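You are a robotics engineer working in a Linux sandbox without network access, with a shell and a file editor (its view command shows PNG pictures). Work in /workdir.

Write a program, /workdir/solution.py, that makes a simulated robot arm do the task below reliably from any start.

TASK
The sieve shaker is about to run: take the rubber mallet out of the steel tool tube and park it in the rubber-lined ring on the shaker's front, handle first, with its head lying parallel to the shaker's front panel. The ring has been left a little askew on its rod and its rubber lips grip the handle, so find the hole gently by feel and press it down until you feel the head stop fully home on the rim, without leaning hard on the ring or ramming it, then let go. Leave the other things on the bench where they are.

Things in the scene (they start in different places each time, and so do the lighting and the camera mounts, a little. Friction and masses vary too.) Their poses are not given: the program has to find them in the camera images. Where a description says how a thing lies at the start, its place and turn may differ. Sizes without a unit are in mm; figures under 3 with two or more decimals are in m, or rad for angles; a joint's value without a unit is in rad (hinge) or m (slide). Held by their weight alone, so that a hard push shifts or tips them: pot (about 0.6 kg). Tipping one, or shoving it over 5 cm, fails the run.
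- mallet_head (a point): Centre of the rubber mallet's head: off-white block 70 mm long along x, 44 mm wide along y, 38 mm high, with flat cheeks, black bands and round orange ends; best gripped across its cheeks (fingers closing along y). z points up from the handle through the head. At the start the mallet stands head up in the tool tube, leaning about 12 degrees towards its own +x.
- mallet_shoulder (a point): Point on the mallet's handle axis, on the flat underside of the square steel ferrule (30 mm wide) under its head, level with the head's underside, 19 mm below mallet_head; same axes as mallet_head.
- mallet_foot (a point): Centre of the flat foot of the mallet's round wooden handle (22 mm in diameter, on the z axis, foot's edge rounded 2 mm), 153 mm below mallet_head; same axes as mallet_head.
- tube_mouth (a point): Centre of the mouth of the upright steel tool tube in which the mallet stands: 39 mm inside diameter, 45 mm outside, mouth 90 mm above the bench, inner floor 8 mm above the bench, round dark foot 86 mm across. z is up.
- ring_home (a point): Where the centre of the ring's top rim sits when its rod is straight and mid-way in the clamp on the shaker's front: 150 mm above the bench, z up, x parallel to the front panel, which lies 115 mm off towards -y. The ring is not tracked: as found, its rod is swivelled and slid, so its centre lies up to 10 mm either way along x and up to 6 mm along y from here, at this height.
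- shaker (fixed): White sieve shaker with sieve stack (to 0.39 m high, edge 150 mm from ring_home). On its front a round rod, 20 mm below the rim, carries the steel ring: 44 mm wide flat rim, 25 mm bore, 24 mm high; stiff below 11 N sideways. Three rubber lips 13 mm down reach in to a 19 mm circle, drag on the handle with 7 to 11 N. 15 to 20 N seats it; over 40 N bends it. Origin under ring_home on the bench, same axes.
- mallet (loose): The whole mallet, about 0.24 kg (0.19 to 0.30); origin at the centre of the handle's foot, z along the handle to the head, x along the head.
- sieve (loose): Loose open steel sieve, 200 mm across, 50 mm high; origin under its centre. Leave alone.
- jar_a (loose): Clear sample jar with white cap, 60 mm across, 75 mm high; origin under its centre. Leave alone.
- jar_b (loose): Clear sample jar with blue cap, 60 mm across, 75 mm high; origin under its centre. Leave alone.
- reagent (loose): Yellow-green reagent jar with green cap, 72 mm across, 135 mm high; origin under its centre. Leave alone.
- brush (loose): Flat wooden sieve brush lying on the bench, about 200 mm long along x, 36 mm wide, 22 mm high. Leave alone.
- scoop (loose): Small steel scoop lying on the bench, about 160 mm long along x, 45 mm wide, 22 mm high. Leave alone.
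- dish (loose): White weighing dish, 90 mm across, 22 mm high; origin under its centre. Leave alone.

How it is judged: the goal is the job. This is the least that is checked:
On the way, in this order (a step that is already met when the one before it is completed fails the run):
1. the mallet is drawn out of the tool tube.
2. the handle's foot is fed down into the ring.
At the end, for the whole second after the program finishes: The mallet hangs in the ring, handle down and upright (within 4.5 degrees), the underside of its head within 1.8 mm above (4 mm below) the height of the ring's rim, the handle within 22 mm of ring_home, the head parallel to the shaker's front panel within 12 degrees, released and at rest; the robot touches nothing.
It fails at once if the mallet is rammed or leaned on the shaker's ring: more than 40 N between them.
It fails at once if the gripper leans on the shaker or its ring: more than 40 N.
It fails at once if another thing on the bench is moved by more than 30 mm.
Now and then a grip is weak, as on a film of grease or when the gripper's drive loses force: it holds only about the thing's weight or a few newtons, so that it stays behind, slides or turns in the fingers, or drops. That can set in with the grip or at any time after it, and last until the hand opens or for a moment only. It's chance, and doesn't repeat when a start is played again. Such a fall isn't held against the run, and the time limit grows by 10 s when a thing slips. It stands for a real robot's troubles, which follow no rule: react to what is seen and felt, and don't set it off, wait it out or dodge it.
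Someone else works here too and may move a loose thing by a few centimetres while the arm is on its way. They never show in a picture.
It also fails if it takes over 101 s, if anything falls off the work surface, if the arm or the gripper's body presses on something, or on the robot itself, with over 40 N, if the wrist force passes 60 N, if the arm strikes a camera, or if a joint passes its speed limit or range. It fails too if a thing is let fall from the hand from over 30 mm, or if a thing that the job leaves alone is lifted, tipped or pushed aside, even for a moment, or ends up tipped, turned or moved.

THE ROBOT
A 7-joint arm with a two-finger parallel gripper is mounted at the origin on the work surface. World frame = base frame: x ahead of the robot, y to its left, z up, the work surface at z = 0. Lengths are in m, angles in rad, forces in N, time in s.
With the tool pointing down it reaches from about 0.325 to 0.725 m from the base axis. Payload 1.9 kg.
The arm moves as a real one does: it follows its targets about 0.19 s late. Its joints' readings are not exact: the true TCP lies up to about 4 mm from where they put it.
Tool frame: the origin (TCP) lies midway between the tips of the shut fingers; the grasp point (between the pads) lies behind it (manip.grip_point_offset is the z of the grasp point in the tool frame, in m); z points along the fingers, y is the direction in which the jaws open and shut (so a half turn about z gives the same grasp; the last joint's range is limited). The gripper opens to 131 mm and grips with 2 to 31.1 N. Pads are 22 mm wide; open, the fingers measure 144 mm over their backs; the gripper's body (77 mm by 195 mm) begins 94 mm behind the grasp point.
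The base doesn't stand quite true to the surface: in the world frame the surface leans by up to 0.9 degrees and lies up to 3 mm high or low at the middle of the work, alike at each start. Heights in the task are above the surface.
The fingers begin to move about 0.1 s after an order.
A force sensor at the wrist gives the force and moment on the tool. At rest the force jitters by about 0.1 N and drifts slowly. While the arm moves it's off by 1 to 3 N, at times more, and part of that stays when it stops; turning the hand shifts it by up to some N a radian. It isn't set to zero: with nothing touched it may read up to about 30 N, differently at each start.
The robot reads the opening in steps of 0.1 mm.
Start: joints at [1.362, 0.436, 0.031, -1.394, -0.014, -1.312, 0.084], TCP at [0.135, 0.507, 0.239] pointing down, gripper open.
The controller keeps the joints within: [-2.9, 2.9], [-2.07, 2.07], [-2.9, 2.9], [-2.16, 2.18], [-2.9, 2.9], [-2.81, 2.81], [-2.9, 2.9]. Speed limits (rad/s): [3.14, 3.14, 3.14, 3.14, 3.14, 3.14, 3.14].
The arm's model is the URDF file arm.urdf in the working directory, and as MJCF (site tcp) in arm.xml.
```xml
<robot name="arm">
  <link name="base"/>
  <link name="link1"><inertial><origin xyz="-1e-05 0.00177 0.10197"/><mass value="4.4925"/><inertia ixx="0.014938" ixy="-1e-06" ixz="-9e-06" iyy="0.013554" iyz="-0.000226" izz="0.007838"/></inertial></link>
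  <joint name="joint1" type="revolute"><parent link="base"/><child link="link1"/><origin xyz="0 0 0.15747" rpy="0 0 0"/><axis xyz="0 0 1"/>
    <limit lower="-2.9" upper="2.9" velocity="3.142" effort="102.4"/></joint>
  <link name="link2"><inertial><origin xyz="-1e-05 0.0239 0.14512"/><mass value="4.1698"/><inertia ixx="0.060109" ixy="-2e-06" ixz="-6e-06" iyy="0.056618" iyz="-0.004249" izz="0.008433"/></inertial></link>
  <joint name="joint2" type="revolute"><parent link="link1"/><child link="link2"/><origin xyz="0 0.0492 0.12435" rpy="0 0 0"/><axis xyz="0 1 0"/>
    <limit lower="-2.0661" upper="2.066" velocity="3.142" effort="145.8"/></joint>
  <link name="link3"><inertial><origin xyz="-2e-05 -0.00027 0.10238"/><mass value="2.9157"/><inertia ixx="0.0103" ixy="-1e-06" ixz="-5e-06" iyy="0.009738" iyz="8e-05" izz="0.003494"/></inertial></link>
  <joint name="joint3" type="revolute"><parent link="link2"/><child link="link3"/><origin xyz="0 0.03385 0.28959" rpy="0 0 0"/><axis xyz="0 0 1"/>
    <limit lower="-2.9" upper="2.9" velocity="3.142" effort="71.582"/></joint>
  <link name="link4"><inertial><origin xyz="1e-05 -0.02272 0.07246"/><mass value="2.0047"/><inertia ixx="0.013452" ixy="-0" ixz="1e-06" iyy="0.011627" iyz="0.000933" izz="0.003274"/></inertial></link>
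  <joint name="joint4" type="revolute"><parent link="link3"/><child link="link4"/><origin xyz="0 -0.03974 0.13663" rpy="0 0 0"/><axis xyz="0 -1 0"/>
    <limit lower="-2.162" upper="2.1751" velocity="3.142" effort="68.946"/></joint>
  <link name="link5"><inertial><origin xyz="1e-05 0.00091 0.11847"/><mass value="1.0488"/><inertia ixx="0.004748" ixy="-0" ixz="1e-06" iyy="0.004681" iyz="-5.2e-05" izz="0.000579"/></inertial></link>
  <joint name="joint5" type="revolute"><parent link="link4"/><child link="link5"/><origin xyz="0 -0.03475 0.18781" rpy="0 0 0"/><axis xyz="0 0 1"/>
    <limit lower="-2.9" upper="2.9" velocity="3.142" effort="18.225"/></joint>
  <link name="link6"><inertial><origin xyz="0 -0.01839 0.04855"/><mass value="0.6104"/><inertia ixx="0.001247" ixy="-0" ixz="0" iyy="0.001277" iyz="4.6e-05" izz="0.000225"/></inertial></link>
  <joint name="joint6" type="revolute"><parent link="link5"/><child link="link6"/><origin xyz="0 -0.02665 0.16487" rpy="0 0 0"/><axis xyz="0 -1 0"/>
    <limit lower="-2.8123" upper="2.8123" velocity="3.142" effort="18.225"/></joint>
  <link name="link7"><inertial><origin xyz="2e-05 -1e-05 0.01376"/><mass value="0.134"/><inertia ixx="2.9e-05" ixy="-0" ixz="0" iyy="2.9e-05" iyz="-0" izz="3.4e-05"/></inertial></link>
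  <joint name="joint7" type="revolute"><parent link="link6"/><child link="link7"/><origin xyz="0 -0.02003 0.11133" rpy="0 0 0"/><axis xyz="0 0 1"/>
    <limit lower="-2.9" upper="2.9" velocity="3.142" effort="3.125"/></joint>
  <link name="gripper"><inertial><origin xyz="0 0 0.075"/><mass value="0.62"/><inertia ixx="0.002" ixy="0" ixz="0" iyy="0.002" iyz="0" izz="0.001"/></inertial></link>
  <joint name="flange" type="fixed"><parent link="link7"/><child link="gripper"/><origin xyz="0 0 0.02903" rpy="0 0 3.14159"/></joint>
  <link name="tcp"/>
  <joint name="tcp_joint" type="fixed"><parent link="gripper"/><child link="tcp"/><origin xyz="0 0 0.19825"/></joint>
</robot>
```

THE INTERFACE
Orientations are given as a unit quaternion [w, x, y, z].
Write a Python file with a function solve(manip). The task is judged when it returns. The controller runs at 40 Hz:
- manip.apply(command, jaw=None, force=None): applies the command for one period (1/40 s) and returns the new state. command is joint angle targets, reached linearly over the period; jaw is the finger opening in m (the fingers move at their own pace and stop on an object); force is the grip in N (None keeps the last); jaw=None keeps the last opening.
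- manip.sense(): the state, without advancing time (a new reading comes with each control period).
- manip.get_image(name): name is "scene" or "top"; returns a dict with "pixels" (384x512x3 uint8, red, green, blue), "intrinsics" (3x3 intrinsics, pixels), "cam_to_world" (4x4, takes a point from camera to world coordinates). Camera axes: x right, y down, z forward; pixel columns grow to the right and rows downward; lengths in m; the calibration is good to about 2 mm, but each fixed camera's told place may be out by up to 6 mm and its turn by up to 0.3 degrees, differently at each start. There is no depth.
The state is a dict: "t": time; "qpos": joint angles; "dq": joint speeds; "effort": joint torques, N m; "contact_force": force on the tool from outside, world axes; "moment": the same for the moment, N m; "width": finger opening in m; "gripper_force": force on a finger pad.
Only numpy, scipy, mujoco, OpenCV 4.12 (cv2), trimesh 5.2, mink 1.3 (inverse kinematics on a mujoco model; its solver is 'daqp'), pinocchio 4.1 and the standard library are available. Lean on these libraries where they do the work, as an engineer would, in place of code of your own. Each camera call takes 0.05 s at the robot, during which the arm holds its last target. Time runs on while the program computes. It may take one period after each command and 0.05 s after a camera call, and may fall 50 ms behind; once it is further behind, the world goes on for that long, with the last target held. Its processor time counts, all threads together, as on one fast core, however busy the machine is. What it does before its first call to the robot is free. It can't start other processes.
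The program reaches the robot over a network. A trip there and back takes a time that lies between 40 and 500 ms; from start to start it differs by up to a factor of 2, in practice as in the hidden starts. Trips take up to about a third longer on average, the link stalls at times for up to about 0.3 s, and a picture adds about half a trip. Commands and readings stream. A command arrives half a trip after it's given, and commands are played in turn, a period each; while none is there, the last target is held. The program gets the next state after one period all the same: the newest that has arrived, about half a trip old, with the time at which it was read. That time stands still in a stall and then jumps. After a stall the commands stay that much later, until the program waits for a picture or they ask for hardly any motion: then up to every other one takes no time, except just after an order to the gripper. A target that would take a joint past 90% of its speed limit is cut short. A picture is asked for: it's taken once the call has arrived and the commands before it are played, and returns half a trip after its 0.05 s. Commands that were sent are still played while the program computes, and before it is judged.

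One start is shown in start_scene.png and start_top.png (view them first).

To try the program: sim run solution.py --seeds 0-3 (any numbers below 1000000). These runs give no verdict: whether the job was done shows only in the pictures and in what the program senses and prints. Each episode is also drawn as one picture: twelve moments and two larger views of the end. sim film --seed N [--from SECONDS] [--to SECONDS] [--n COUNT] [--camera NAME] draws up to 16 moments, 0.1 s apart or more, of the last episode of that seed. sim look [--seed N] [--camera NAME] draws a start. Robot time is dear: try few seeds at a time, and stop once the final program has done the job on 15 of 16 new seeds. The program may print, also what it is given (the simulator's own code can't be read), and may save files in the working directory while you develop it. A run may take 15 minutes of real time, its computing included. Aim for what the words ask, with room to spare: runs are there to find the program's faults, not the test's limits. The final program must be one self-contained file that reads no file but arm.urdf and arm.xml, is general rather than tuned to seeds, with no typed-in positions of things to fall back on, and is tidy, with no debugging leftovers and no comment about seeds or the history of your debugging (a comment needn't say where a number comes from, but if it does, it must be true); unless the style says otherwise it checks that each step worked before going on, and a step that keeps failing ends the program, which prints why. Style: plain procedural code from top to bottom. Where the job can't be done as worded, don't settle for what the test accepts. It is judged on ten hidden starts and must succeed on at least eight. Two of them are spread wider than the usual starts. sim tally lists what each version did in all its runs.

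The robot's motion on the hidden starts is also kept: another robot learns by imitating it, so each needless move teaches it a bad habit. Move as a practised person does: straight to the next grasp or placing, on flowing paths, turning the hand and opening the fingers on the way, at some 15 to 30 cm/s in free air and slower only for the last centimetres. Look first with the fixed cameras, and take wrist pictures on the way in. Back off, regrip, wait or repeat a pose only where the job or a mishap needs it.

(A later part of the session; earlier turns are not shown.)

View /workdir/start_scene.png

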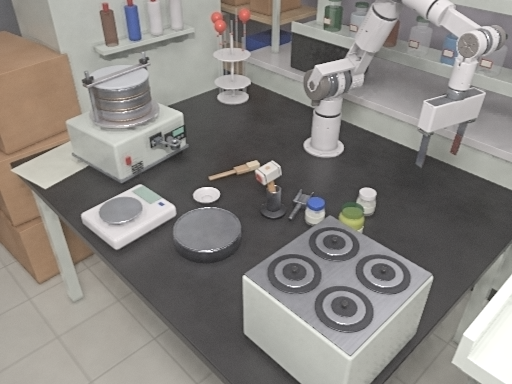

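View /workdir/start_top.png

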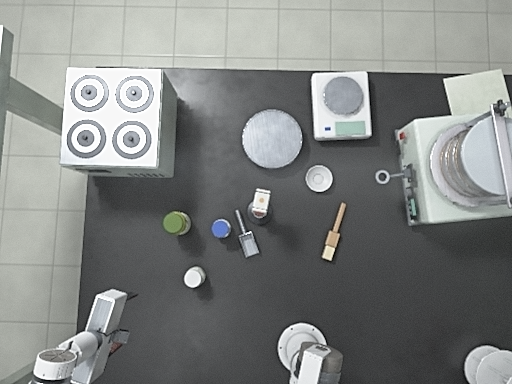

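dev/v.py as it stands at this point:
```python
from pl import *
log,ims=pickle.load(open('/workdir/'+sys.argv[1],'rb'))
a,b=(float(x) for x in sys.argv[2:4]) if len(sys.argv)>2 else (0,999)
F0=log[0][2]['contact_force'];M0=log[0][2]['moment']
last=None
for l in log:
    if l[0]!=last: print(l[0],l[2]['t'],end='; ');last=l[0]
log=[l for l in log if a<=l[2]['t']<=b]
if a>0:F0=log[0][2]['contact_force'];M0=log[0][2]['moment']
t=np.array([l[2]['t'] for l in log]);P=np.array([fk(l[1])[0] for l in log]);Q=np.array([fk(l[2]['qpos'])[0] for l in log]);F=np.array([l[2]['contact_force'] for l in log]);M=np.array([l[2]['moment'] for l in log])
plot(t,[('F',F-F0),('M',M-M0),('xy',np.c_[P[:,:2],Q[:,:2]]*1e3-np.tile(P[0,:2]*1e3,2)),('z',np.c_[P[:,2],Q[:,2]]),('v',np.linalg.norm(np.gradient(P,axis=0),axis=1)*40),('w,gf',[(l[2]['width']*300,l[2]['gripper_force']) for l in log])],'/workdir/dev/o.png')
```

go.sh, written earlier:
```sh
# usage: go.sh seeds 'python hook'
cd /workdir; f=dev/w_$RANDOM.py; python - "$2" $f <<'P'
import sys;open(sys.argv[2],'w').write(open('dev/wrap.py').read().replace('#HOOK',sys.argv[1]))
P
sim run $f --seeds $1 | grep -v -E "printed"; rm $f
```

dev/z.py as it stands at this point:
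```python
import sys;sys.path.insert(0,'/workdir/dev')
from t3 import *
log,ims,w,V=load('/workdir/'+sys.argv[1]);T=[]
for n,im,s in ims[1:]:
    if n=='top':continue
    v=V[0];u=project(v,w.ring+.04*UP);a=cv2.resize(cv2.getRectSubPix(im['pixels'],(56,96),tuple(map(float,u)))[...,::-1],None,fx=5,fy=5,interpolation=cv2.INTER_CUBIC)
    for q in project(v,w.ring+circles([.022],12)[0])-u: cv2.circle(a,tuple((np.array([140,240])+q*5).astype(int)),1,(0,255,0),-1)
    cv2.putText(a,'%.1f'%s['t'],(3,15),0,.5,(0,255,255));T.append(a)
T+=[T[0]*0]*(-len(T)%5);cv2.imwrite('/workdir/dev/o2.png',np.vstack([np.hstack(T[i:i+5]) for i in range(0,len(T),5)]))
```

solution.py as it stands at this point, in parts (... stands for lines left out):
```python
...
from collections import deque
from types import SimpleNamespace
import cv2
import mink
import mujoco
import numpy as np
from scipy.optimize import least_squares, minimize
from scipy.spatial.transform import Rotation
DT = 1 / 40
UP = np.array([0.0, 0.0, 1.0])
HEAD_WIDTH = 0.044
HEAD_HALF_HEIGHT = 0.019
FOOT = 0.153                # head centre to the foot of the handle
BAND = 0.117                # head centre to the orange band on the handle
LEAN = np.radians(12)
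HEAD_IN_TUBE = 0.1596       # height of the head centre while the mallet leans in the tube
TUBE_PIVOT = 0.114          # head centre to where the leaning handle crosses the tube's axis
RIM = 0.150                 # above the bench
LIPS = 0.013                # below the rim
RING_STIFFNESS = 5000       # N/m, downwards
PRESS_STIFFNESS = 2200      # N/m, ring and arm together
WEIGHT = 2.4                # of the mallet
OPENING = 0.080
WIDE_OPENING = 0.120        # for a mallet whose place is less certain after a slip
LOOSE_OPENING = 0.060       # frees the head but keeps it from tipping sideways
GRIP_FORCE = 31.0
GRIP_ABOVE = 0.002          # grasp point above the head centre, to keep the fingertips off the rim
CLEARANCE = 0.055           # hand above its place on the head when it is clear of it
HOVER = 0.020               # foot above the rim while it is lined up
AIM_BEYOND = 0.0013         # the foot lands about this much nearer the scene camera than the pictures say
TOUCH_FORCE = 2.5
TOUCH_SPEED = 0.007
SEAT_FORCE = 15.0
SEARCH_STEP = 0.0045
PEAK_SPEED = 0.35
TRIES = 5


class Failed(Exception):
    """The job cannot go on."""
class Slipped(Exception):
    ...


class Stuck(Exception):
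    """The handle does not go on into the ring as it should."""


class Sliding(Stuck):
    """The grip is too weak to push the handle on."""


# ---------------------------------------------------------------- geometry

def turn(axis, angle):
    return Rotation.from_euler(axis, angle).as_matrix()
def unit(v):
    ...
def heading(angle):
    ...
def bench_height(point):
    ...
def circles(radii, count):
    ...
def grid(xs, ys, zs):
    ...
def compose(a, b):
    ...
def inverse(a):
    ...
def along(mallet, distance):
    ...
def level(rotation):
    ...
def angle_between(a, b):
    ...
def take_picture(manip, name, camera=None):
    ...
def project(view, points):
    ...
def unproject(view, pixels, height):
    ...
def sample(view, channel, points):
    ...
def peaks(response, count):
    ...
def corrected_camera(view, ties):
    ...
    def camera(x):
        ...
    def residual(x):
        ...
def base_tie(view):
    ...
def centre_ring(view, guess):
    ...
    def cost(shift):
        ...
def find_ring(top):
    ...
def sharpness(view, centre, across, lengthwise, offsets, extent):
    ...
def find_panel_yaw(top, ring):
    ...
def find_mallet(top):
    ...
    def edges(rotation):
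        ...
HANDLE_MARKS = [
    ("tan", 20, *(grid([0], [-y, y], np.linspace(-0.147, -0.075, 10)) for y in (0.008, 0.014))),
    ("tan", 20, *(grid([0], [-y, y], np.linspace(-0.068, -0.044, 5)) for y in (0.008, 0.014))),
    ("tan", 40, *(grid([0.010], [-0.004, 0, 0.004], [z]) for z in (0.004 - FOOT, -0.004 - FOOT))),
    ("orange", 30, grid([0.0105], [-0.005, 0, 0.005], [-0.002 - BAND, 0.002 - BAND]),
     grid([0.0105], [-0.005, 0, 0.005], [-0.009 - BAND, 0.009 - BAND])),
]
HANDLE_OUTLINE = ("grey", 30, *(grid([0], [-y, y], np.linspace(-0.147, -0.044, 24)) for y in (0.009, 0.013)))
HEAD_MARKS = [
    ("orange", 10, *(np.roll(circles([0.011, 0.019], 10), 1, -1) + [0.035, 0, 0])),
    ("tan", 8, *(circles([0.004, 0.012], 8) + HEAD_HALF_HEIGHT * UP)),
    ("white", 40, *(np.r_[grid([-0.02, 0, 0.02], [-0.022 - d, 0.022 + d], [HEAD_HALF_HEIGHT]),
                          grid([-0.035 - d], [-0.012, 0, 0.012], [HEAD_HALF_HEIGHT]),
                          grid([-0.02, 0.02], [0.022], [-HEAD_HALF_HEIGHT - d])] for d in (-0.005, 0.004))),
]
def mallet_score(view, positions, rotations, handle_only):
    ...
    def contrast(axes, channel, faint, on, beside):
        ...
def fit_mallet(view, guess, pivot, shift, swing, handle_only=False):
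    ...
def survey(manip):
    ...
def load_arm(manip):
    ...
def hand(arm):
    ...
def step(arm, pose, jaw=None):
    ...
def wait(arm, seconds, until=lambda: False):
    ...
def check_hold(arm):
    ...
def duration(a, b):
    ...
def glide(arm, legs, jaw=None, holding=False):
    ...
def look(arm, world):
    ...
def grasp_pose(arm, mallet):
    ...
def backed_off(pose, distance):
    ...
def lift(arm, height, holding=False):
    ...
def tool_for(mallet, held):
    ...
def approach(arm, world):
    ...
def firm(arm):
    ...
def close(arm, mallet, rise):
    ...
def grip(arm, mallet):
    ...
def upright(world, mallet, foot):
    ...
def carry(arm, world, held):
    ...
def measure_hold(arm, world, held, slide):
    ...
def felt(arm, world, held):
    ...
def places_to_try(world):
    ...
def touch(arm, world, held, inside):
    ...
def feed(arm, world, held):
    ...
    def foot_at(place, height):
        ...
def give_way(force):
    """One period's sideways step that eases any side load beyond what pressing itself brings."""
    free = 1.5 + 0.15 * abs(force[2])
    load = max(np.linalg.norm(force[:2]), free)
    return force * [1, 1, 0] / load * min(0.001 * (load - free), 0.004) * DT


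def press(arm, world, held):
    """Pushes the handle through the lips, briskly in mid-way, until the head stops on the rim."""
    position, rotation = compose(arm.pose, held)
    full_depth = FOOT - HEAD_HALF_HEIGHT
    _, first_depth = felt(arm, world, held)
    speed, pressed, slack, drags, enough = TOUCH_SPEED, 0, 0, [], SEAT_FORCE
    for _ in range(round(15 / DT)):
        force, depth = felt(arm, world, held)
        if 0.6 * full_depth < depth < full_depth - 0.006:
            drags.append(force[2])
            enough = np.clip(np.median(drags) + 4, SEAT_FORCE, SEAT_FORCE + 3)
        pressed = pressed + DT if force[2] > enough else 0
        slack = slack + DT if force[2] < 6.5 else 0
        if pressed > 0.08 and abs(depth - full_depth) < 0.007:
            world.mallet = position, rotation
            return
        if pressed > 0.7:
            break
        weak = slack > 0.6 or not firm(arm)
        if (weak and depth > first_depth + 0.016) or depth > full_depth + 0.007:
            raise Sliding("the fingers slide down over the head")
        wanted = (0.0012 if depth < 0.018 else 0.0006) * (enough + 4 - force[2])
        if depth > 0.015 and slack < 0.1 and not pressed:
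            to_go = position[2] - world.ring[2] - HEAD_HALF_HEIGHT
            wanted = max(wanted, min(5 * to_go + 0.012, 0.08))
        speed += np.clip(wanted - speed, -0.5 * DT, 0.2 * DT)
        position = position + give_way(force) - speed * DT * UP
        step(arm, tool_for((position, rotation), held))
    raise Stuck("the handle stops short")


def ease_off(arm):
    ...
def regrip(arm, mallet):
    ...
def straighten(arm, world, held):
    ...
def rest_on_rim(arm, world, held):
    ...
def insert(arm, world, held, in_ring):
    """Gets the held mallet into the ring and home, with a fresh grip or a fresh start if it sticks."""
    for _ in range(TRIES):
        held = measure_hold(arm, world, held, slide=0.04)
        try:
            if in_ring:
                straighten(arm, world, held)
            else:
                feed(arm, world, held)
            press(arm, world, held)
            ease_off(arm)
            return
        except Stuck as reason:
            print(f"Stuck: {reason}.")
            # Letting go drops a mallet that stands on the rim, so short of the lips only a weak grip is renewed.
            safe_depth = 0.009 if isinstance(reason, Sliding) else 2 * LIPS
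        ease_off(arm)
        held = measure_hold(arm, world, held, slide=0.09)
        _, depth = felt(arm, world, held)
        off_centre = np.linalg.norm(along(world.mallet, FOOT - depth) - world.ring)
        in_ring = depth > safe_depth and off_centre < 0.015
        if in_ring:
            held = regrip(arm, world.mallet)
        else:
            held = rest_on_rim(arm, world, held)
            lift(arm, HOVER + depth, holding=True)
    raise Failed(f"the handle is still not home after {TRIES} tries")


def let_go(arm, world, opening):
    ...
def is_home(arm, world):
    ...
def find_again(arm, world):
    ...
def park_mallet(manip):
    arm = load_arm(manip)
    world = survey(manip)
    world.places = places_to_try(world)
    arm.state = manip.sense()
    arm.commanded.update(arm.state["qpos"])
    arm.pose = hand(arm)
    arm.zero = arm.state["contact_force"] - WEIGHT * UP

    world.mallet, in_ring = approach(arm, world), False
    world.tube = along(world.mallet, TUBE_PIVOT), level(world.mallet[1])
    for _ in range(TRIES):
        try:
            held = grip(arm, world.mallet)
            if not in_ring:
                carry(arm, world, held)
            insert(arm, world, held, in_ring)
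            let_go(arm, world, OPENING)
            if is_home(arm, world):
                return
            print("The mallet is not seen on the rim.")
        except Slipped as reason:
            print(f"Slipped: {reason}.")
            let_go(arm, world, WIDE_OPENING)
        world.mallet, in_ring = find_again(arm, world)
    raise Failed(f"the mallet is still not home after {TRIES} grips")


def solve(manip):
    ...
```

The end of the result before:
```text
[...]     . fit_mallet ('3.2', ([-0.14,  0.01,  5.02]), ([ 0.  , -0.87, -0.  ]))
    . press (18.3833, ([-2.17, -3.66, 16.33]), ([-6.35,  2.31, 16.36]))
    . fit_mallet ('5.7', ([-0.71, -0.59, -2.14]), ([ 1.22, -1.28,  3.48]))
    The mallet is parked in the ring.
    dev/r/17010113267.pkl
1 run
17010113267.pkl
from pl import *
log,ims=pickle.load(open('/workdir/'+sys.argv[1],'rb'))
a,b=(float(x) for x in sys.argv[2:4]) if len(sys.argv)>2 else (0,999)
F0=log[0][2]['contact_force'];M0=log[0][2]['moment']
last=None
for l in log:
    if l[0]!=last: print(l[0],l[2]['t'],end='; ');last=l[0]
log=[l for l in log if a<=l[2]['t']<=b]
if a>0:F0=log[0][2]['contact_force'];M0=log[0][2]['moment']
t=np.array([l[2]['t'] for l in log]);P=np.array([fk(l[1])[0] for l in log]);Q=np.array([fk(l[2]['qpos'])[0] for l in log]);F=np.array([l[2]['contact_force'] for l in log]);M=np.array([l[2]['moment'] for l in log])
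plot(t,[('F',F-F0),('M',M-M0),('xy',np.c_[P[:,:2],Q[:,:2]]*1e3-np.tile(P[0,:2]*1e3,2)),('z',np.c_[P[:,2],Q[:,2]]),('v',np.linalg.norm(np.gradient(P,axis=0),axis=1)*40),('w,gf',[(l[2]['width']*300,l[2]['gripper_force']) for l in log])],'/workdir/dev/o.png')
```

```bash
cd /workdir/dev && python v.py dev/r/17010113267.pkl 9.2 20
```

View /workdir/dev/o.png

```text
approach 0.5583; grip 3.9917; close 4.6917; carry 5.2417; measure_hold 8.125; feed 8.6417; touch 9.4417; press 11.0833; ease_off 12.0417; measure_hold 12.5833; regrip 13.1083; close 13.4333; measure_hold 13.8333; straighten 14.3083; press 14.9083; ease_off 18.4083; let_go 18.9583; lift 19.175;
```

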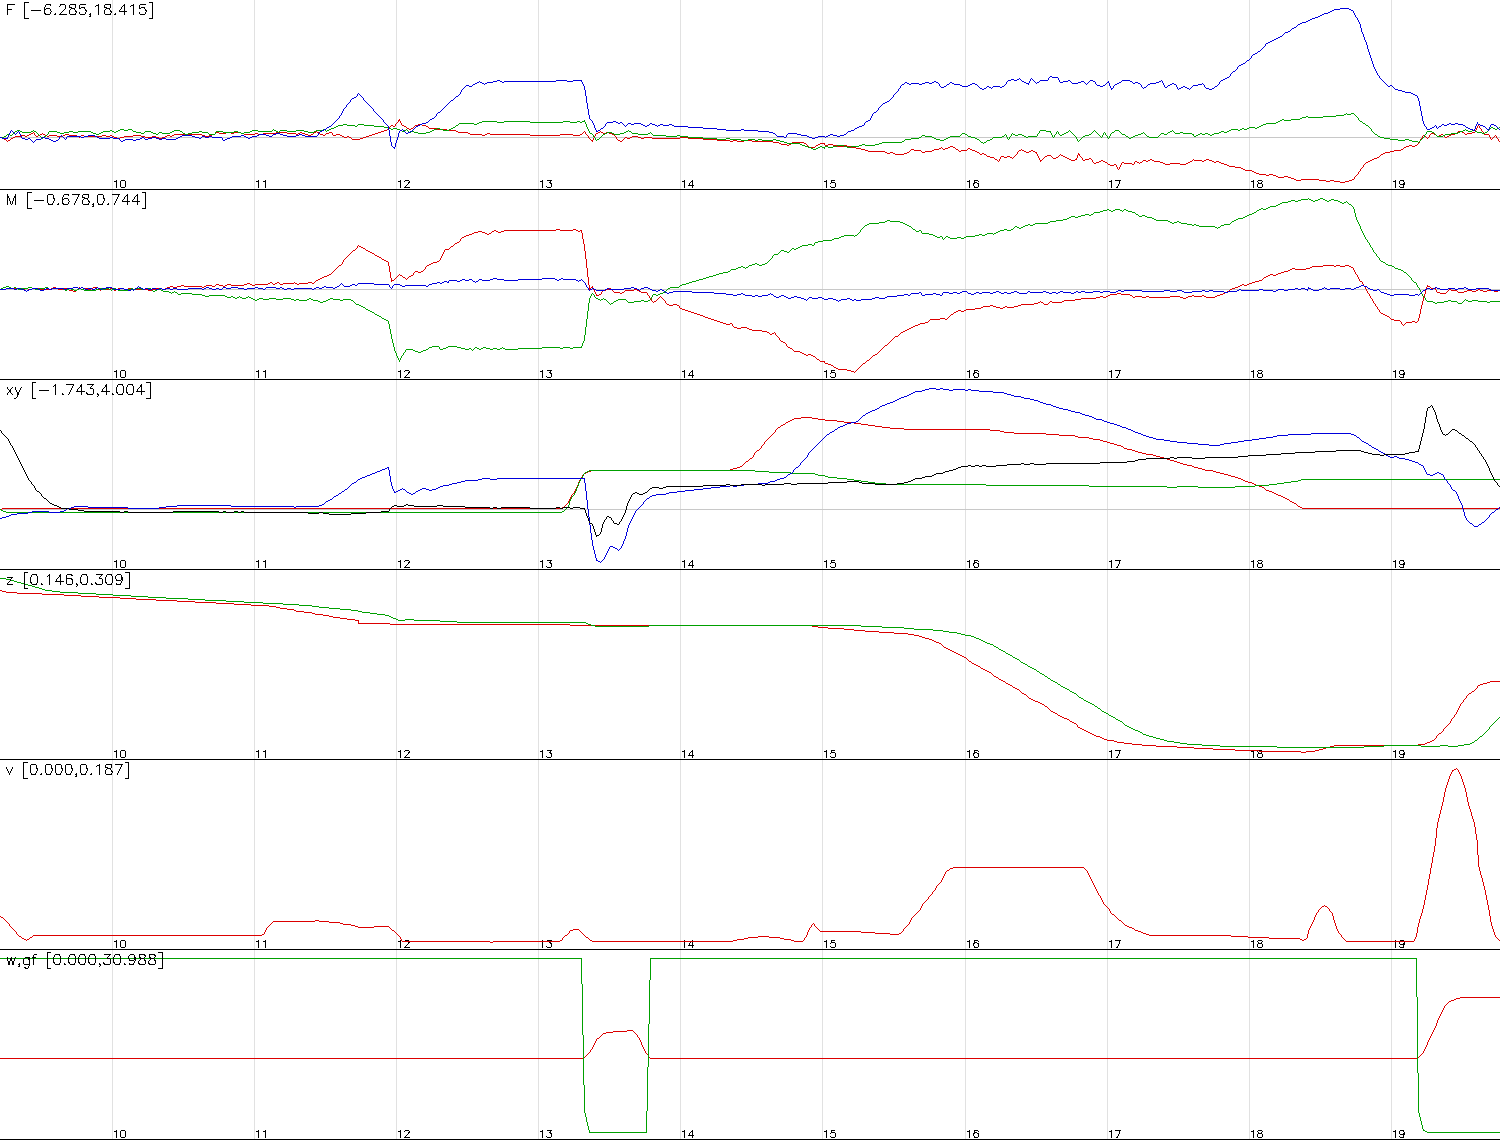

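```bash
cd /workdir/dev && cat pl.py; cat wrap.py; cat > fd.py <<'E'
from pl import *
import glob
for f in sorted(glob.glob('r/*.pkl'))[-40:]:
    log,ims=pickle.load(open(f,'rb'))
    idx=[i for i,l in enumerate(log) if l[0]=='press']
    if not idx: continue
    fe=[i for i,l in enumerate(log) if l[0]=='feed' and i<idx[0]]
    if not fe: continue
    seg=[i for k,i in enumerate(idx) if i-idx[0]==k]
    z0=np.mean([log[i][2]['contact_force'][2] for i in fe[:4]])
    z=np.array([fk(log[i][2]['qpos'])[0][2] for i in seg]);d=(z[0]-z)*1e3+6
    F=np.array([log[i][2]['contact_force'][2] for i in seg])-z0
    gf=min(log[i][2]['gripper_force'] for i in seg)
    s=' '.join('%4.1f'%np.interp(x,np.maximum.accumulate(d),F) if x<d.max() else '   -' for x in (10,12,14,16,18,20,22,24,26,28,32,40,60,80,100,120))
    print(f[2:-4],'%4.1f'%gf,'|',s,'| min>30 %.1f'%(F[(d>30)].min() if d.max()>30 else -1))
E
python fd.py
```

```text
import pickle,glob,sys,numpy as np,cv2,mujoco
np.set_printoptions(suppress=True,precision=2,linewidth=190)
m=mujoco.MjModel.from_xml_path('/workdir/arm.xml');dd=mujoco.MjData(m)
def fk(q):
    dd.qpos[:]=q;mujoco.mj_kinematics(m,dd);return dd.site_xpos[0].copy(),dd.site_xmat[0].reshape(3,3).copy()
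def plot(t,series,name,W=1500,H=190):
    out=[]
    for lab,Y in series:
        Y=np.asarray(Y,float).reshape(len(t),-1);im=np.full((H,W,3),255,'u1');lo,hi=Y.min(),Y.max()+1e-9
        for s in np.arange(np.ceil(t[0]),t[-1]): 
            x=int((s-t[0])/(t[-1]-t[0])*(W-1));cv2.line(im,(x,0),(x,H),(225,225,225));cv2.putText(im,'%d'%s,(x,H-3),0,.35,(0,0,0))
        if lo<0<hi: y=int(H-8-(0-lo)/(hi-lo)*(H-16));cv2.line(im,(0,y),(W,y),(200,200,200))
        for k in range(Y.shape[1]):
            cv2.polylines(im,[np.c_[(t-t[0])/(t[-1]-t[0])*(W-1),H-8-(Y[:,k]-lo)/(hi-lo)*(H-16)].astype('i4')],False,[(0,0,220),(0,160,0),(220,0,0),(0,0,0)][k%4])
        cv2.putText(im,f'{lab} [{lo:.3f},{hi:.3f}]',(5,14),0,.5,(0,0,0));im[-1]=0;out.append(im)
    cv2.imwrite(name,np.vstack(out))
import pickle,time,sys,numpy as np
np.set_printoptions(suppress=True,precision=2,linewidth=170)
S={'__name__':'sol'};exec(compile(open('/workdir/solution.py').read(),'solution.py','exec'),S)
AUDIT=True
FAULT=None
#HOOK
class Rec:
    def __init__(s,m): s.m=m;s.log=[];s.n={};s.ims=[];s.grip_point_offset=m.grip_point_offset
    def apply(s,c,jaw=None,force=None):
        f=sys._getframe(2)
        while f.f_code.co_name in('wait','glide','push'):f=f.f_back
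        tag=f.f_code.co_name;s.n[tag]=s.n.get(tag,0)+1
        if FAULT and tag==FAULT[0] and s.n[tag]==FAULT[1]:
            print('FAULT',FAULT,s.log[-1][2]['t']);jaw,force=FAULT[2:4]
        if FAULT and len(FAULT)>4 and tag==FAULT[0] and s.n[tag]==FAULT[1]+FAULT[4]: jaw,force=0.,31.
        st=s.m.apply(c,jaw,force)
        s.log.append((f.f_code.co_name,np.array(c),st));return st
    def sense(s): return s.m.sense()
    def get_image(s,n):
        im=s.m.get_image(n);s.ims.append((n,im,s.m.sense()));return im
def spy(name,show):
    f=S[name]
    def g(*a,**k):
        r=f(*a,**k);print('.',name,show(r,*a));return r
    S[name]=g
Rv=lambda a,b:np.degrees(S['Rotation'].from_matrix(a.T@b).as_rotvec())
head=lambda arm,w,held:(S['compose'](S['hand'](arm),held)[0]-w.ring)*1e3
spy('fit_mallet',lambda r,v,g,*a:('%.1f'%r[1],(r[0][0]-g[0])*1e3,Rv(g[1],r[0][1])))
spy('touch',lambda r,arm,w,held:(arm.state['t'],r and round(r*1e3,1),head(arm,w,held)))
#spy('feed',lambda r,arm,w,held:(arm.state['t'],head(arm,w,held)))
spy('press',lambda r,arm,w,held:(arm.state['t'],head(arm,w,held),arm.state['contact_force']-arm.zero))
def solve(manip):
    r=Rec(manip)
    try:
        S['solve'](r)
        if AUDIT:
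            q=r.log[-1][1].copy()
            for u in np.linspace(0,1,60): manip.apply(q+(3*u*u-2*u**3)*np.array([0,-.45,0,0,0,0,0]))
            for u in range(10): manip.apply(q+np.array([0,-.45,0,0,0,0,0]))
            r.get_image('top');r.get_image('scene')
    finally:
        n='dev/r/%d.pkl'%(time.time_ns()//1000%10**11);print(n);pickle.dump((r.log,r.ims),open(n,'wb'))
14679592563 31.0 |  0.2  1.1  4.9  7.6 10.6  2.6  1.9  3.0  6.5  9.4  9.9  9.6 10.9 10.6 10.3 10.4 | min>30 8.6
14681549448 30.9 |  0.5  1.1  4.4  7.2 11.3 10.5  3.7  2.2  2.2  6.2 10.6  9.1 10.0  9.8  9.6  9.6 | min>30 8.9
14698398911 31.0 | 12.2 20.1    -    -    -    -    -    -    -    -    -    -    -    -    -    - | min>30 -1.0
14840227193 30.8 |  1.6  4.0  6.9  9.7  4.8  3.0  5.5  9.7 10.0  9.8 10.6 11.5 10.6 11.8 11.0 10.5 | min>30 8.8
14904066018  0.9 |  0.9  5.0  8.3 10.1  4.6  3.3  3.6  6.6  6.8  6.6  7.1  6.7  6.5  6.7  5.7 10.0 | min>30 4.6
14988475619  2.0 |  2.5  4.9  7.2  6.9  6.5  6.5  6.3  6.5    -    -    -    -    -    -    -    - | min>30 -1.0
15054472045 30.8 |  0.9  3.7  6.3  8.7  7.9  7.2 11.3 11.3 11.1 11.2 11.3 12.9 11.9 12.3 12.9 11.3 | min>30 8.9
15330005983  2.0 |  2.0  5.3  7.0  6.7  6.4  6.4  6.2  6.6    -    -    -    -    -    -    -    - | min>30 -1.0
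15387221718  1.9 |  0.0  1.5  3.7  6.8 10.5  6.3  6.3  9.7  9.6  9.9 10.2 10.7  6.7  7.2  6.4  6.9 | min>30 6.0
15437560655 31.0 |  5.4 12.6 20.2    -    -    -    -    -    -    -    -    -    -    -    -    - | min>30 -1.0
15443953947 30.9 |  1.6  1.2  3.0  5.4  8.3 10.2  4.1  1.9  3.0    -    -    -    -    -    -    - | min>30 -1.0
15587975642  2.0 |  1.8  4.9  6.5  6.5  6.2  6.4  6.6    -    -    -    -    -    -    -    -    - | min>30 -1.0
15629740285  2.0 |  2.2  3.7  8.6  9.2  5.8  6.2  9.1  9.5    -    -    -    -    -    -    -    - | min>30 -1.0
15681587473 30.5 |  0.5  2.1  4.2  7.6  6.3  2.2  1.8  4.3 10.3  9.4  9.9 11.0 11.5 12.2 12.8 13.2 | min>30 9.1
15702660630 30.7 | 18.2    -    -    -    -    -    -    -    -    -    -    -    -    -    -    - | min>30 -1.0
15990438362 30.6 |  0.6  1.8  4.2  6.7  9.8  7.7  2.9  2.4  5.4  8.8  8.1  8.3  8.3  8.5  7.7  8.4 | min>30 6.9
16002001486 30.6 |  0.1  0.1  3.8  7.5  9.9  4.9  4.2  6.2  8.6  9.6  9.5 10.6 11.7 12.6 13.1 12.6 | min>30 9.4
16057408362  2.0 |  0.4  0.3  0.4  0.3  1.1  1.2    -    -    -    -    -    -    -    -    -    - | min>30 -1.0
16086364015 31.0 |  1.8  5.0  8.6  9.8  9.9 10.5 10.9 11.4 11.7 12.1 12.4 12.4 13.7 12.7 13.6 13.1 | min>30 11.1
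16090735065 31.0 |  0.1  1.1  5.1  7.6  9.8 10.2 10.0  9.9 10.6  9.9  9.6 11.5 12.0 12.4 11.7 11.3 | min>30 9.2
16164476568  2.0 |  1.5  3.7  6.5  7.6  7.2  7.4  7.3    -    -    -    -    -    -    -    -    - | min>30 -1.0
16247465826 29.7 | 12.5 18.2    -    -    -    -    -    -    -    -    -    -    -    -    -    - | min>30 -1.0
16289462772 28.9 | -0.0  2.4  5.8  9.2 10.9 10.2 11.0 10.6 10.8 11.0 12.0 12.2 12.6 13.1 13.5 13.6 | min>30 11.4
16321316807 30.9 |  0.4  3.0  6.1  8.4  9.0  8.6 11.2 12.5 12.5 12.2 12.3 13.5 14.6 14.6 14.3 13.7 | min>30 12.2
16321771761 30.9 |  0.4  3.3  5.7  8.2  5.2  1.1  0.4  4.9  8.6  7.8  7.8  8.2  8.3  8.4  8.5  8.2 | min>30 7.3
16326569868 30.9 |  0.5  1.6  4.9  7.9 10.2  7.6  6.2  8.9 11.1 10.9 10.6 10.4 10.9 11.9 11.3 10.4 | min>30 9.1
16332586065 30.8 |  0.3  1.8  5.2  8.6  9.4  5.9  5.0  8.0  9.7  9.2  9.8 10.2 11.0 11.1 11.7 11.5 | min>30 9.6
16347611439 30.8 |  0.8  3.8  6.6  8.3  2.6 -0.1  0.9  4.3  7.1  6.5  7.2  6.4  7.1  7.0  7.6  6.7 | min>30 5.8
16350793359 30.7 |  1.5  4.7  8.4 11.7 10.0 10.0 10.5 10.5 10.7 10.9 10.9 12.0 12.5 11.9 12.0 11.1 | min>30 9.9
16577072678 30.7 |  0.6  3.3  5.1  8.7 10.6  4.3  4.8  8.3  8.3  9.1  8.7  9.5 11.3 10.9 10.8 10.0 | min>30 8.5
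16621254338 30.9 | 12.8 18.3    -    -    -    -    -    -    -    -    -    -    -    -    -    - | min>30 -1.0
16653942718 30.9 |  2.4  4.7  6.4  8.6  9.5 11.5 12.2 11.7 11.8 12.1 12.6 12.8 13.4 14.7 14.6 13.9 | min>30 11.4
16668840878 30.8 |  0.8  3.1  5.3  9.1  9.1  8.5  9.4  9.3  9.4  9.8 10.4 10.7 10.3 11.3 10.6 10.5 | min>30 9.6
16811395336 31.0 |  0.7  2.7  5.6  9.5  9.4 11.1 12.1 12.2 12.3 12.3 12.2 13.0 13.5 12.7 13.5 11.1 | min>30 9.6
16812169689 30.8 |  0.8  3.3  6.0  9.0 10.4  5.4  4.7  7.9  9.7 10.1  9.8 10.2 11.2 11.0 12.1 11.9 | min>30 9.7
16812828678 30.5 |  1.1  2.5  4.5  7.1  9.6  6.2  3.8  5.1  8.3  9.7 10.3 10.0  9.7  9.9  9.6  9.7 | min>30 8.3
16821471648 30.8 |  0.8  2.2  4.8  7.3 10.0 10.2  4.5  3.3  6.6  9.1  8.8  9.2  9.4  9.9 10.9 10.0 | min>30 8.3
17010113267 31.0 |  1.2  4.2  5.7  3.3  0.7 -1.4    -    -    -    -    -    -    -    -    -    - | min>30 -1.0
```

```bash
cd /workdir && cp solution.py dev/sol_before102.py && python - <<'E'
s=open('solution.py').read()
def rep(a,b):
    global s
    assert s.count(a)==1,a
    s=s.replace(a,b)
rep("SEAT_FORCE = 15.0\n","LEAST_DRAG = 6.0            # less than this, well past the lips, hints that the fingers slide\nSEAT_FORCE = 15.0\n")
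rep('"""The grip is too weak to push the handle on."""','"""The grip seems too weak to push the handle on."""')
rep("def press(arm, world, held):","def press(arm, world, held, least_drag):")
rep("speed, pressed, slack, drags, enough = TOUCH_SPEED, 0, 0, [], SEAT_FORCE","speed, pressed, pushed_to, drags, enough = TOUCH_SPEED, 0, 0, [], SEAT_FORCE")
rep("        slack = slack + DT if force[2] < 6.5 else 0\n","        if force[2] > least_drag and firm(arm):\n            pushed_to = depth\n")
rep("""        weak = slack > 0.6 or not firm(arm)
        if (weak and depth > first_depth + 0.016) or depth > full_depth + 0.007:
            raise Sliding("the fingers slide down over the head")
""","""        # The force dips for about a centimetre when the foot pops through the lips.
        slack = depth - max(pushed_to, first_depth, LIPS)
        if slack > (0.016 if firm(arm) else 0.008) or depth > full_depth + 0.007:
            raise Sliding("the fingers seem to slide down over the head")
""")
rep("if depth > 0.015 and slack < 0.1 and not pressed:","if 0.015 < depth < pushed_to + 0.004 and not pressed:")
rep("""    for _ in range(TRIES):
        held = measure_hold(arm, world, held, slide=0.04)
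""","""    least_drag = LEAST_DRAG
    for _ in range(TRIES):
        held = measure_hold(arm, world, held, slide=0.04)
""")
rep("            press(arm, world, held)\n","            press(arm, world, held, least_drag)\n")
rep("""            # Letting go drops a mallet that stands on the rim, so short of the lips only a weak grip is renewed.
            safe_depth = 0.009 if isinstance(reason, Sliding) else 2 * LIPS
        ease_off(arm)
        held = measure_hold(arm, world, held, slide=0.09)
""","""            sliding = isinstance(reason, Sliding)
        ease_off(arm)
        before, held = held, measure_hold(arm, world, held, slide=0.09)
""")
rep("""        in_ring = depth > safe_depth and off_centre < 0.015
        if in_ring:
""","""        # Letting go drops a mallet that stands on the rim, so short of the lips only a weak grip is renewed.
        in_ring = depth > (0.009 if sliding else 2 * LIPS) and off_centre < 0.015
        if in_ring and sliding and firm(arm) and np.linalg.norm(held[0] - before[0]) < 0.007:
            print("The hold is sound; the lips just drag lightly.")
            least_drag -= 2
        elif in_ring:
""")
open('solution.py','w').write(s)
E
sed -i "s/spy('press',lambda r,arm,w,held:/spy('press',lambda r,arm,w,held,ld:/" dev/wrap.py
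awk 'length>120' solution.py
bash dev/go.sh 102 ""; bash dev/go.sh 102 "S['LEAST_DRAG']=9.5"; bash dev/go.sh 39 "FAULT=('touch',20,0.,2.)"
```

```text
seed 102: ran (20.72 s, 0.07 s of it while the program computed)
  peaks (forces smoothed over 0.04 s; joint_speed as a share of its limit): {'wrist_N': 18.89, 'joint_speed': 0.23}
    . fit_mallet ('5.6', ([-1.74,  1.36,  0.  ]), ([0., 0., 0.]))
    . fit_mallet ('5.3', ([-0.71, -0.54,  0.  ]), ([-0.18,  0.  ,  0.83]))
    . fit_mallet ('5.7', ([-1.93,  0.2 , -3.23]), ([-0.  , -0.13, -0.  ]))
    . fit_mallet ('3.7', ([-1.86,  0.19,  1.94]), ([-0.  , -1.81, -0.  ]))
    . touch (10.9667, None, ([ -0.7 ,  -0.94, 146.88]))
    . press (15.3917, ([-0.9 , -0.38, 14.96]), ([-4.62,  4.07, 16.65]))
    . fit_mallet ('5.6', ([ 0.65,  0.12, -1.36]), ([-0.3 ,  1.21,  5.18]))
    The mallet is parked in the ring.
    dev/r/17139559593.pkl
1 run
seed 102: ran (25.57 s, 0.33 s of it while the program computed)
  peaks (forces smoothed over 0.04 s; joint_speed as a share of its limit): {'wrist_N': 17.32, 'joint_speed': 0.23}
    . fit_mallet ('5.6', ([-1.74,  1.36,  0.  ]), ([0., 0., 0.]))
    . fit_mallet ('5.3', ([-0.93, -0.47, -0.  ]), ([-0.05, -0.  ,  0.22]))
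    . fit_mallet ('5.9', ([-2.17,  0.23, -3.39]), ([-0. , -0.7, -0. ]))
    . fit_mallet ('3.8', ([-1.6 ,  0.17,  2.  ]), ([-0.  , -1.51, -0.  ]))
    . touch (11.275, None, ([ -0.76,  -0.86, 146.91]))
    Stuck: the fingers seem to slide down over the head.
    . fit_mallet ('4.6', ([ 3.65, -0.38,  2.59]), ([-0.  ,  1.21, -0.  ]))
    . fit_mallet ('3.0', ([ 0.01, -0.  ,  0.3 ]), ([-0.  , -0.31,  0.  ]))
    The hold is sound; the lips just drag lightly.
    . fit_mallet ('4.8', ([-0.49,  0.05, -0.24]), ([ 0.  ,  0.26, -0.  ]))
    . fit_mallet ('3.1', ([ 1.  , -0.1 ,  0.24]), ([ 0.  ,  0.03, -0.  ]))
    . press (20.275, ([-1.62, -2.99, 12.21]), ([-3.68,  4.66, 16.3 ]))
    . fit_mallet ('5.6', ([ 0.03,  0.1 , -0.55]), ([-0.19,  0.04,  3.81]))
    The mallet is parked in the ring.
    dev/r/17191005131.pkl
1 run
seed 39: ran (24.95 s, 0.22 s of it while the program computed)
  peaks (forces smoothed over 0.04 s; joint_speed as a share of its limit): {'wrist_N': 19.51, 'joint_speed': 0.29}
    . fit_mallet ('4.8', ([2.66, 3.64, 0.  ]), ([0., 0., 0.]))
    . fit_mallet ('4.3', ([1.76, 1.7 , 0.  ]), ([-0.04,  0.  ,  0.19]))
    . fit_mallet ('6.0', ([-1.73,  0.18, -0.6 ]), ([-0.  , -0.02, -0.  ]))
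    . fit_mallet ('4.0', ([ 0.12, -0.01,  0.64]), ([0.  , 0.16, 0.  ]))
    FAULT ('touch', 20, 0.0, 2.0) 9.9
    . touch (11.1167, None, ([ -0.74,  -1.07, 146.79]))
    Stuck: the fingers seem to slide down over the head.
    . fit_mallet ('5.2', ([ 0.95, -0.1 , 11.32]), ([ 0.  ,  0.18, -0.  ]))
    . fit_mallet ('3.6', ([ 0.85, -0.09,  3.45]), ([ 0.  ,  0.36, -0.  ]))
    . fit_mallet ('5.4', ([-2.04,  0.21, -2.06]), ([ 0. , -0.5, -0. ]))
    . fit_mallet ('3.7', ([-1.37,  0.14,  4.78]), ([ 0.  , -0.84, -0.  ]))
    . press (19.55, ([-2.79, -3.27, 17.6 ]), ([-4.79,  4.39, 18.83]))
    . fit_mallet ('5.6', ([-0.27, -0.54,  0.07]), ([ 0.99, -0.43,  5.73]))
    The mallet is parked in the ring.
    dev/r/17239458427.pkl
1 run
```

```bash
cd /workdir && sim run solution.py --seeds 104-111 | grep -v printed
```

```text
seed 104: ran (20.61 s, 0.06 s of it while the program computed)
  peaks (forces smoothed over 0.04 s; joint_speed as a share of its limit): {'wrist_N': 17.29, 'joint_speed': 0.25}
    The mallet is parked in the ring.
seed 105: ran (19.55 s)
  peaks (forces smoothed over 0.04 s; joint_speed as a share of its limit): {'wrist_N': 19.56, 'joint_speed': 0.23}
    The mallet is parked in the ring.
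seed 106: ran (19.12 s)
  peaks (forces smoothed over 0.04 s; joint_speed as a share of its limit): {'wrist_N': 19.82, 'joint_speed': 0.36}
    The mallet is parked in the ring.
seed 107: ran (18.48 s, 0.05 s of it while the program computed)
  peaks (forces smoothed over 0.04 s; joint_speed as a share of its limit): {'wrist_N': 17.16, 'joint_speed': 0.25}
    The mallet is parked in the ring.
seed 108: ran (19.92 s)
  peaks (forces smoothed over 0.04 s; joint_speed as a share of its limit): {'wrist_N': 16.54, 'joint_speed': 0.26}
    The mallet is parked in the ring.
seed 109: ran (24.99 s, 0.1 s of it while the program computed)
  peaks (forces smoothed over 0.04 s; joint_speed as a share of its limit): {'wrist_N': 15.36, 'joint_speed': 0.26}
    The mallet is parked in the ring.
seed 110: ran (19.83 s, 0.07 s of it while the program computed)
  peaks (forces smoothed over 0.04 s; joint_speed as a share of its limit): {'wrist_N': 16.45, 'joint_speed': 0.23}
    The mallet is parked in the ring.
seed 111: ran (17.96 s, 0.14 s of it while the program computed)
  peaks (forces smoothed over 0.04 s; joint_speed as a share of its limit): {'wrist_N': 16.76, 'joint_speed': 0.24}
    The mallet is parked in the ring.
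seed 104 drawn, picture: /workdir/pics/film_90_104.png
seed 105 drawn, picture: /workdir/pics/film_90_105.png
seed 106 drawn, picture: /workdir/pics/film_90_106.png
seed 107 drawn, picture: /workdir/pics/film_90_107.png
seed 108 drawn, picture: /workdir/pics/film_90_108.png
seed 109 drawn, picture: /workdir/pics/film_90_109.png
seed 110 drawn, picture: /workdir/pics/film_90_110.png
seed 111 drawn, picture: /workdir/pics/film_90_111.png
8 run
```

```bash
cd /workdir && sim run solution.py --seeds 112-119 | grep -v printed; python -c "
import cv2,numpy as np,glob
t=[]
for s in range(104,120):
    im=cv2.imread(sorted(glob.glob('pics/film_*_%d.png'%s))[-1])[675:,600:]
    c=cv2.resize(im[110:260,140:280],None,fx=2.6,fy=2.6,interpolation=cv2.INTER_CUBIC);cv2.putText(c,str(s),(5,20),0,.7,(0,255,255),2);t.append(c)
cv2.imwrite('dev/o2.png',np.vstack([np.hstack(t[i:i+4]) for i in range(0,16,4)]))"
```

View /workdir/dev/o2.png

```text
seed 112: ran (18.11 s)
  peaks (forces smoothed over 0.04 s; joint_speed as a share of its limit): {'wrist_N': 18.08, 'joint_speed': 0.36}
    The mallet is parked in the ring.
seed 113: ran (21.41 s, 0.05 s of it while the program computed)
  peaks (forces smoothed over 0.04 s; joint_speed as a share of its limit): {'wrist_N': 20.23, 'joint_speed': 0.37}
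    The mallet is parked in the ring.
seed 114: ran (18.07 s)
  peaks (forces smoothed over 0.04 s; joint_speed as a share of its limit): {'wrist_N': 16.27, 'joint_speed': 0.26}
    The mallet is parked in the ring.
seed 115: ran (18.67 s, 0.05 s of it while the program computed)
  peaks (forces smoothed over 0.04 s; joint_speed as a share of its limit): {'wrist_N': 17.12, 'joint_speed': 0.23}
    The mallet is parked in the ring.
seed 116: ran (19.85 s)
  peaks (forces smoothed over 0.04 s; joint_speed as a share of its limit): {'wrist_N': 19.26, 'joint_speed': 0.31}
    The mallet is parked in the ring.
seed 117: ran (18.84 s)
  peaks (forces smoothed over 0.04 s; joint_speed as a share of its limit): {'wrist_N': 19.94, 'joint_speed': 0.25}
    The mallet is parked in the ring.
seed 118: ran (24.31 s)
  peaks (forces smoothed over 0.04 s; joint_speed as a share of its limit): {'wrist_N': 15.23, 'joint_speed': 0.26}
    The mallet is parked in the ring.
seed 119: ran (17.68 s, 0.06 s of it while the program computed)
  peaks (forces smoothed over 0.04 s; joint_speed as a share of its limit): {'wrist_N': 16.47, 'joint_speed': 0.41}
    The mallet is parked in the ring.
seed 112 drawn, picture: /workdir/pics/film_98_112.png
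seed 113 drawn, picture: /workdir/pics/film_98_113.png
seed 114 drawn, picture: /workdir/pics/film_98_114.png
seed 115 drawn, picture: /workdir/pics/film_98_115.png
seed 116 drawn, picture: /workdir/pics/film_98_116.png
seed 117 drawn, picture: /workdir/pics/film_98_117.png
seed 118 drawn, picture: /workdir/pics/film_98_118.png
seed 119 drawn, picture: /workdir/pics/film_98_119.png
8 run
```

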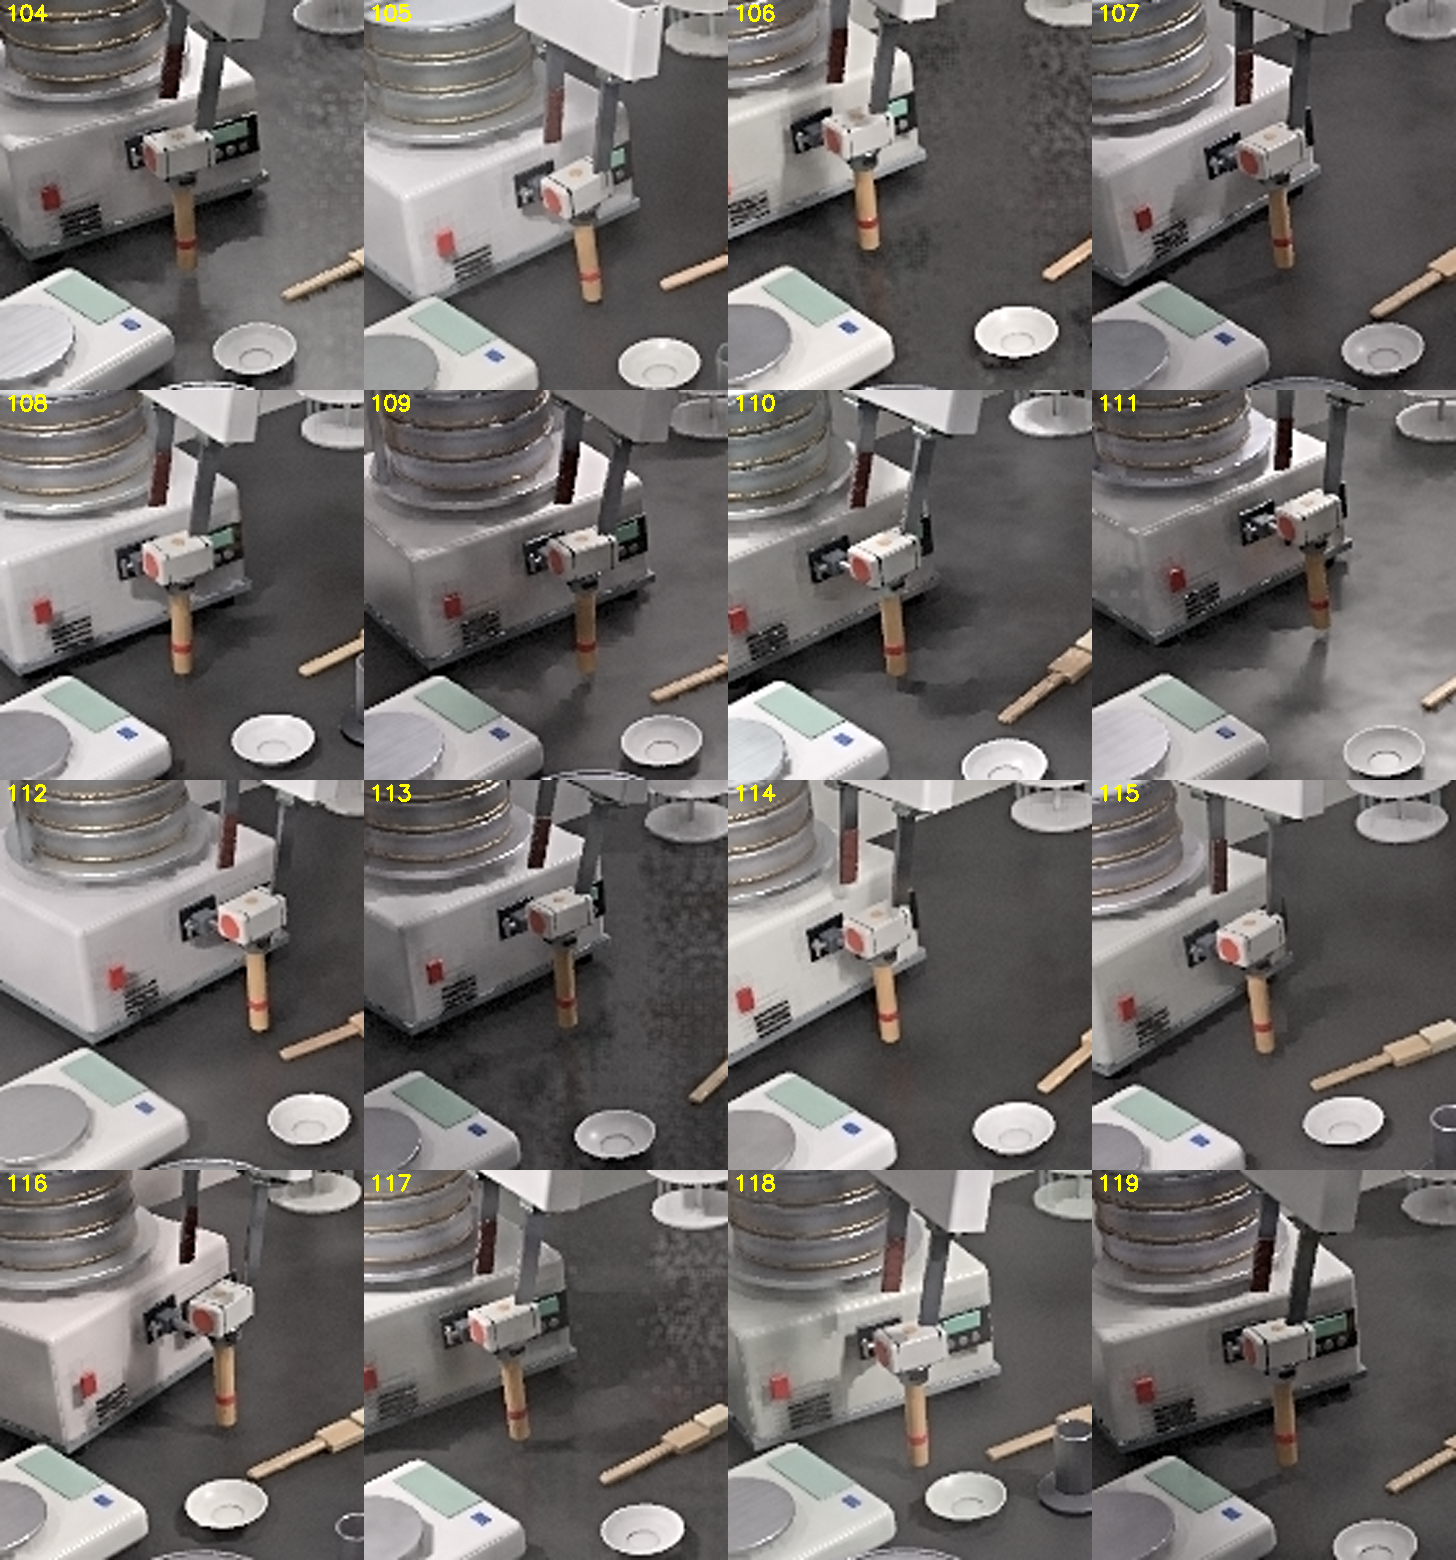

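```bash
cd /workdir && sim tally | tail -8; grep -n -i -E "seed|debug|open\(" solution.py; python -m pyflakes solution.py 2>&1 | head -3; grep -n "def press" -A32 solution.py
```

```text
version 20, dev/w_31730.py: 2 runs, on seeds 30; peak wrist force 20 N, highest fall 0 mm, largest shift of a thing to be left alone 0 mm
version 21, dev/w_10316.py: 1 runs, on seeds 31; peak wrist force 20 N, highest fall 1 mm, largest shift of a thing to be left alone 0 mm
version 22, dev/w_16477.py: 1 runs, on seeds 38; peak wrist force 20 N, highest fall 0 mm, largest shift of a thing to be left alone 0 mm
version 23, solution.py: 4 runs, on seeds 100-103; peak wrist force 19 N, highest fall 0 mm, largest shift of a thing to be left alone 0 mm
version 24, dev/w_1874.py: 1 runs, on seeds 102; peak wrist force 19 N, highest fall 0 mm, largest shift of a thing to be left alone 0 mm
version 25, dev/w_16412.py: 1 runs, on seeds 102; peak wrist force 17 N, highest fall 0 mm, largest shift of a thing to be left alone 0 mm
version 26, dev/w_8039.py: 1 runs, on seeds 39; peak wrist force 20 N, highest fall 0 mm, largest shift of a thing to be left alone 0 mm
version 27, solution.py as it stands: 16 runs, on seeds 104-119; peak wrist force 20 N, highest fall 1 mm, largest shift of a thing to be left alone 0 mm
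580:def press(arm, world, held, least_drag):
581-    """Pushes the handle through the lips, briskly in mid-way, until the head stops on the rim."""
582-    position, rotation = compose(arm.pose, held)
583-    full_depth = FOOT - HEAD_HALF_HEIGHT
584-    _, first_depth = felt(arm, world, held)
585-    speed, pressed, pushed_to, drags, enough = TOUCH_SPEED, 0, 0, [], SEAT_FORCE
586-    for _ in range(round(15 / DT)):
587-        force, depth = felt(arm, world, held)
588-        if 0.6 * full_depth < depth < full_depth - 0.006:
589-            drags.append(force[2])
590-            enough = np.clip(np.median(drags) + 4, SEAT_FORCE, SEAT_FORCE + 3)
591-        pressed = pressed + DT if force[2] > enough else 0
592-        if force[2] > least_drag and firm(arm):
593-            pushed_to = depth
594-        if pressed > 0.08 and abs(depth - full_depth) < 0.007:
595-            world.mallet = position, rotation
596-            return
597-        if pressed > 0.7:
598-            break
599-        # The force dips for about a centimetre when the foot pops through the lips.
600-        slack = depth - max(pushed_to, first_depth, LIPS)
601-        if slack > (0.016 if firm(arm) else 0.008) or depth > full_depth + 0.007:
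602-            raise Sliding("the fingers seem to slide down over the head")
603-        wanted = (0.0012 if depth < 0.018 else 0.0006) * (enough + 4 - force[2])
604-        if 0.015 < depth < pushed_to + 0.004 and not pressed:
605-            to_go = position[2] - world.ring[2] - HEAD_HALF_HEIGHT
606-            wanted = max(wanted, min(5 * to_go + 0.012, 0.08))
607-        speed += np.clip(wanted - speed, -0.5 * DT, 0.2 * DT)
608-        position = position + give_way(force) - speed * DT * UP
609-        step(arm, tool_for((position, rotation), held))
610-    raise Stuck("the handle stops short")
611-
612-
```

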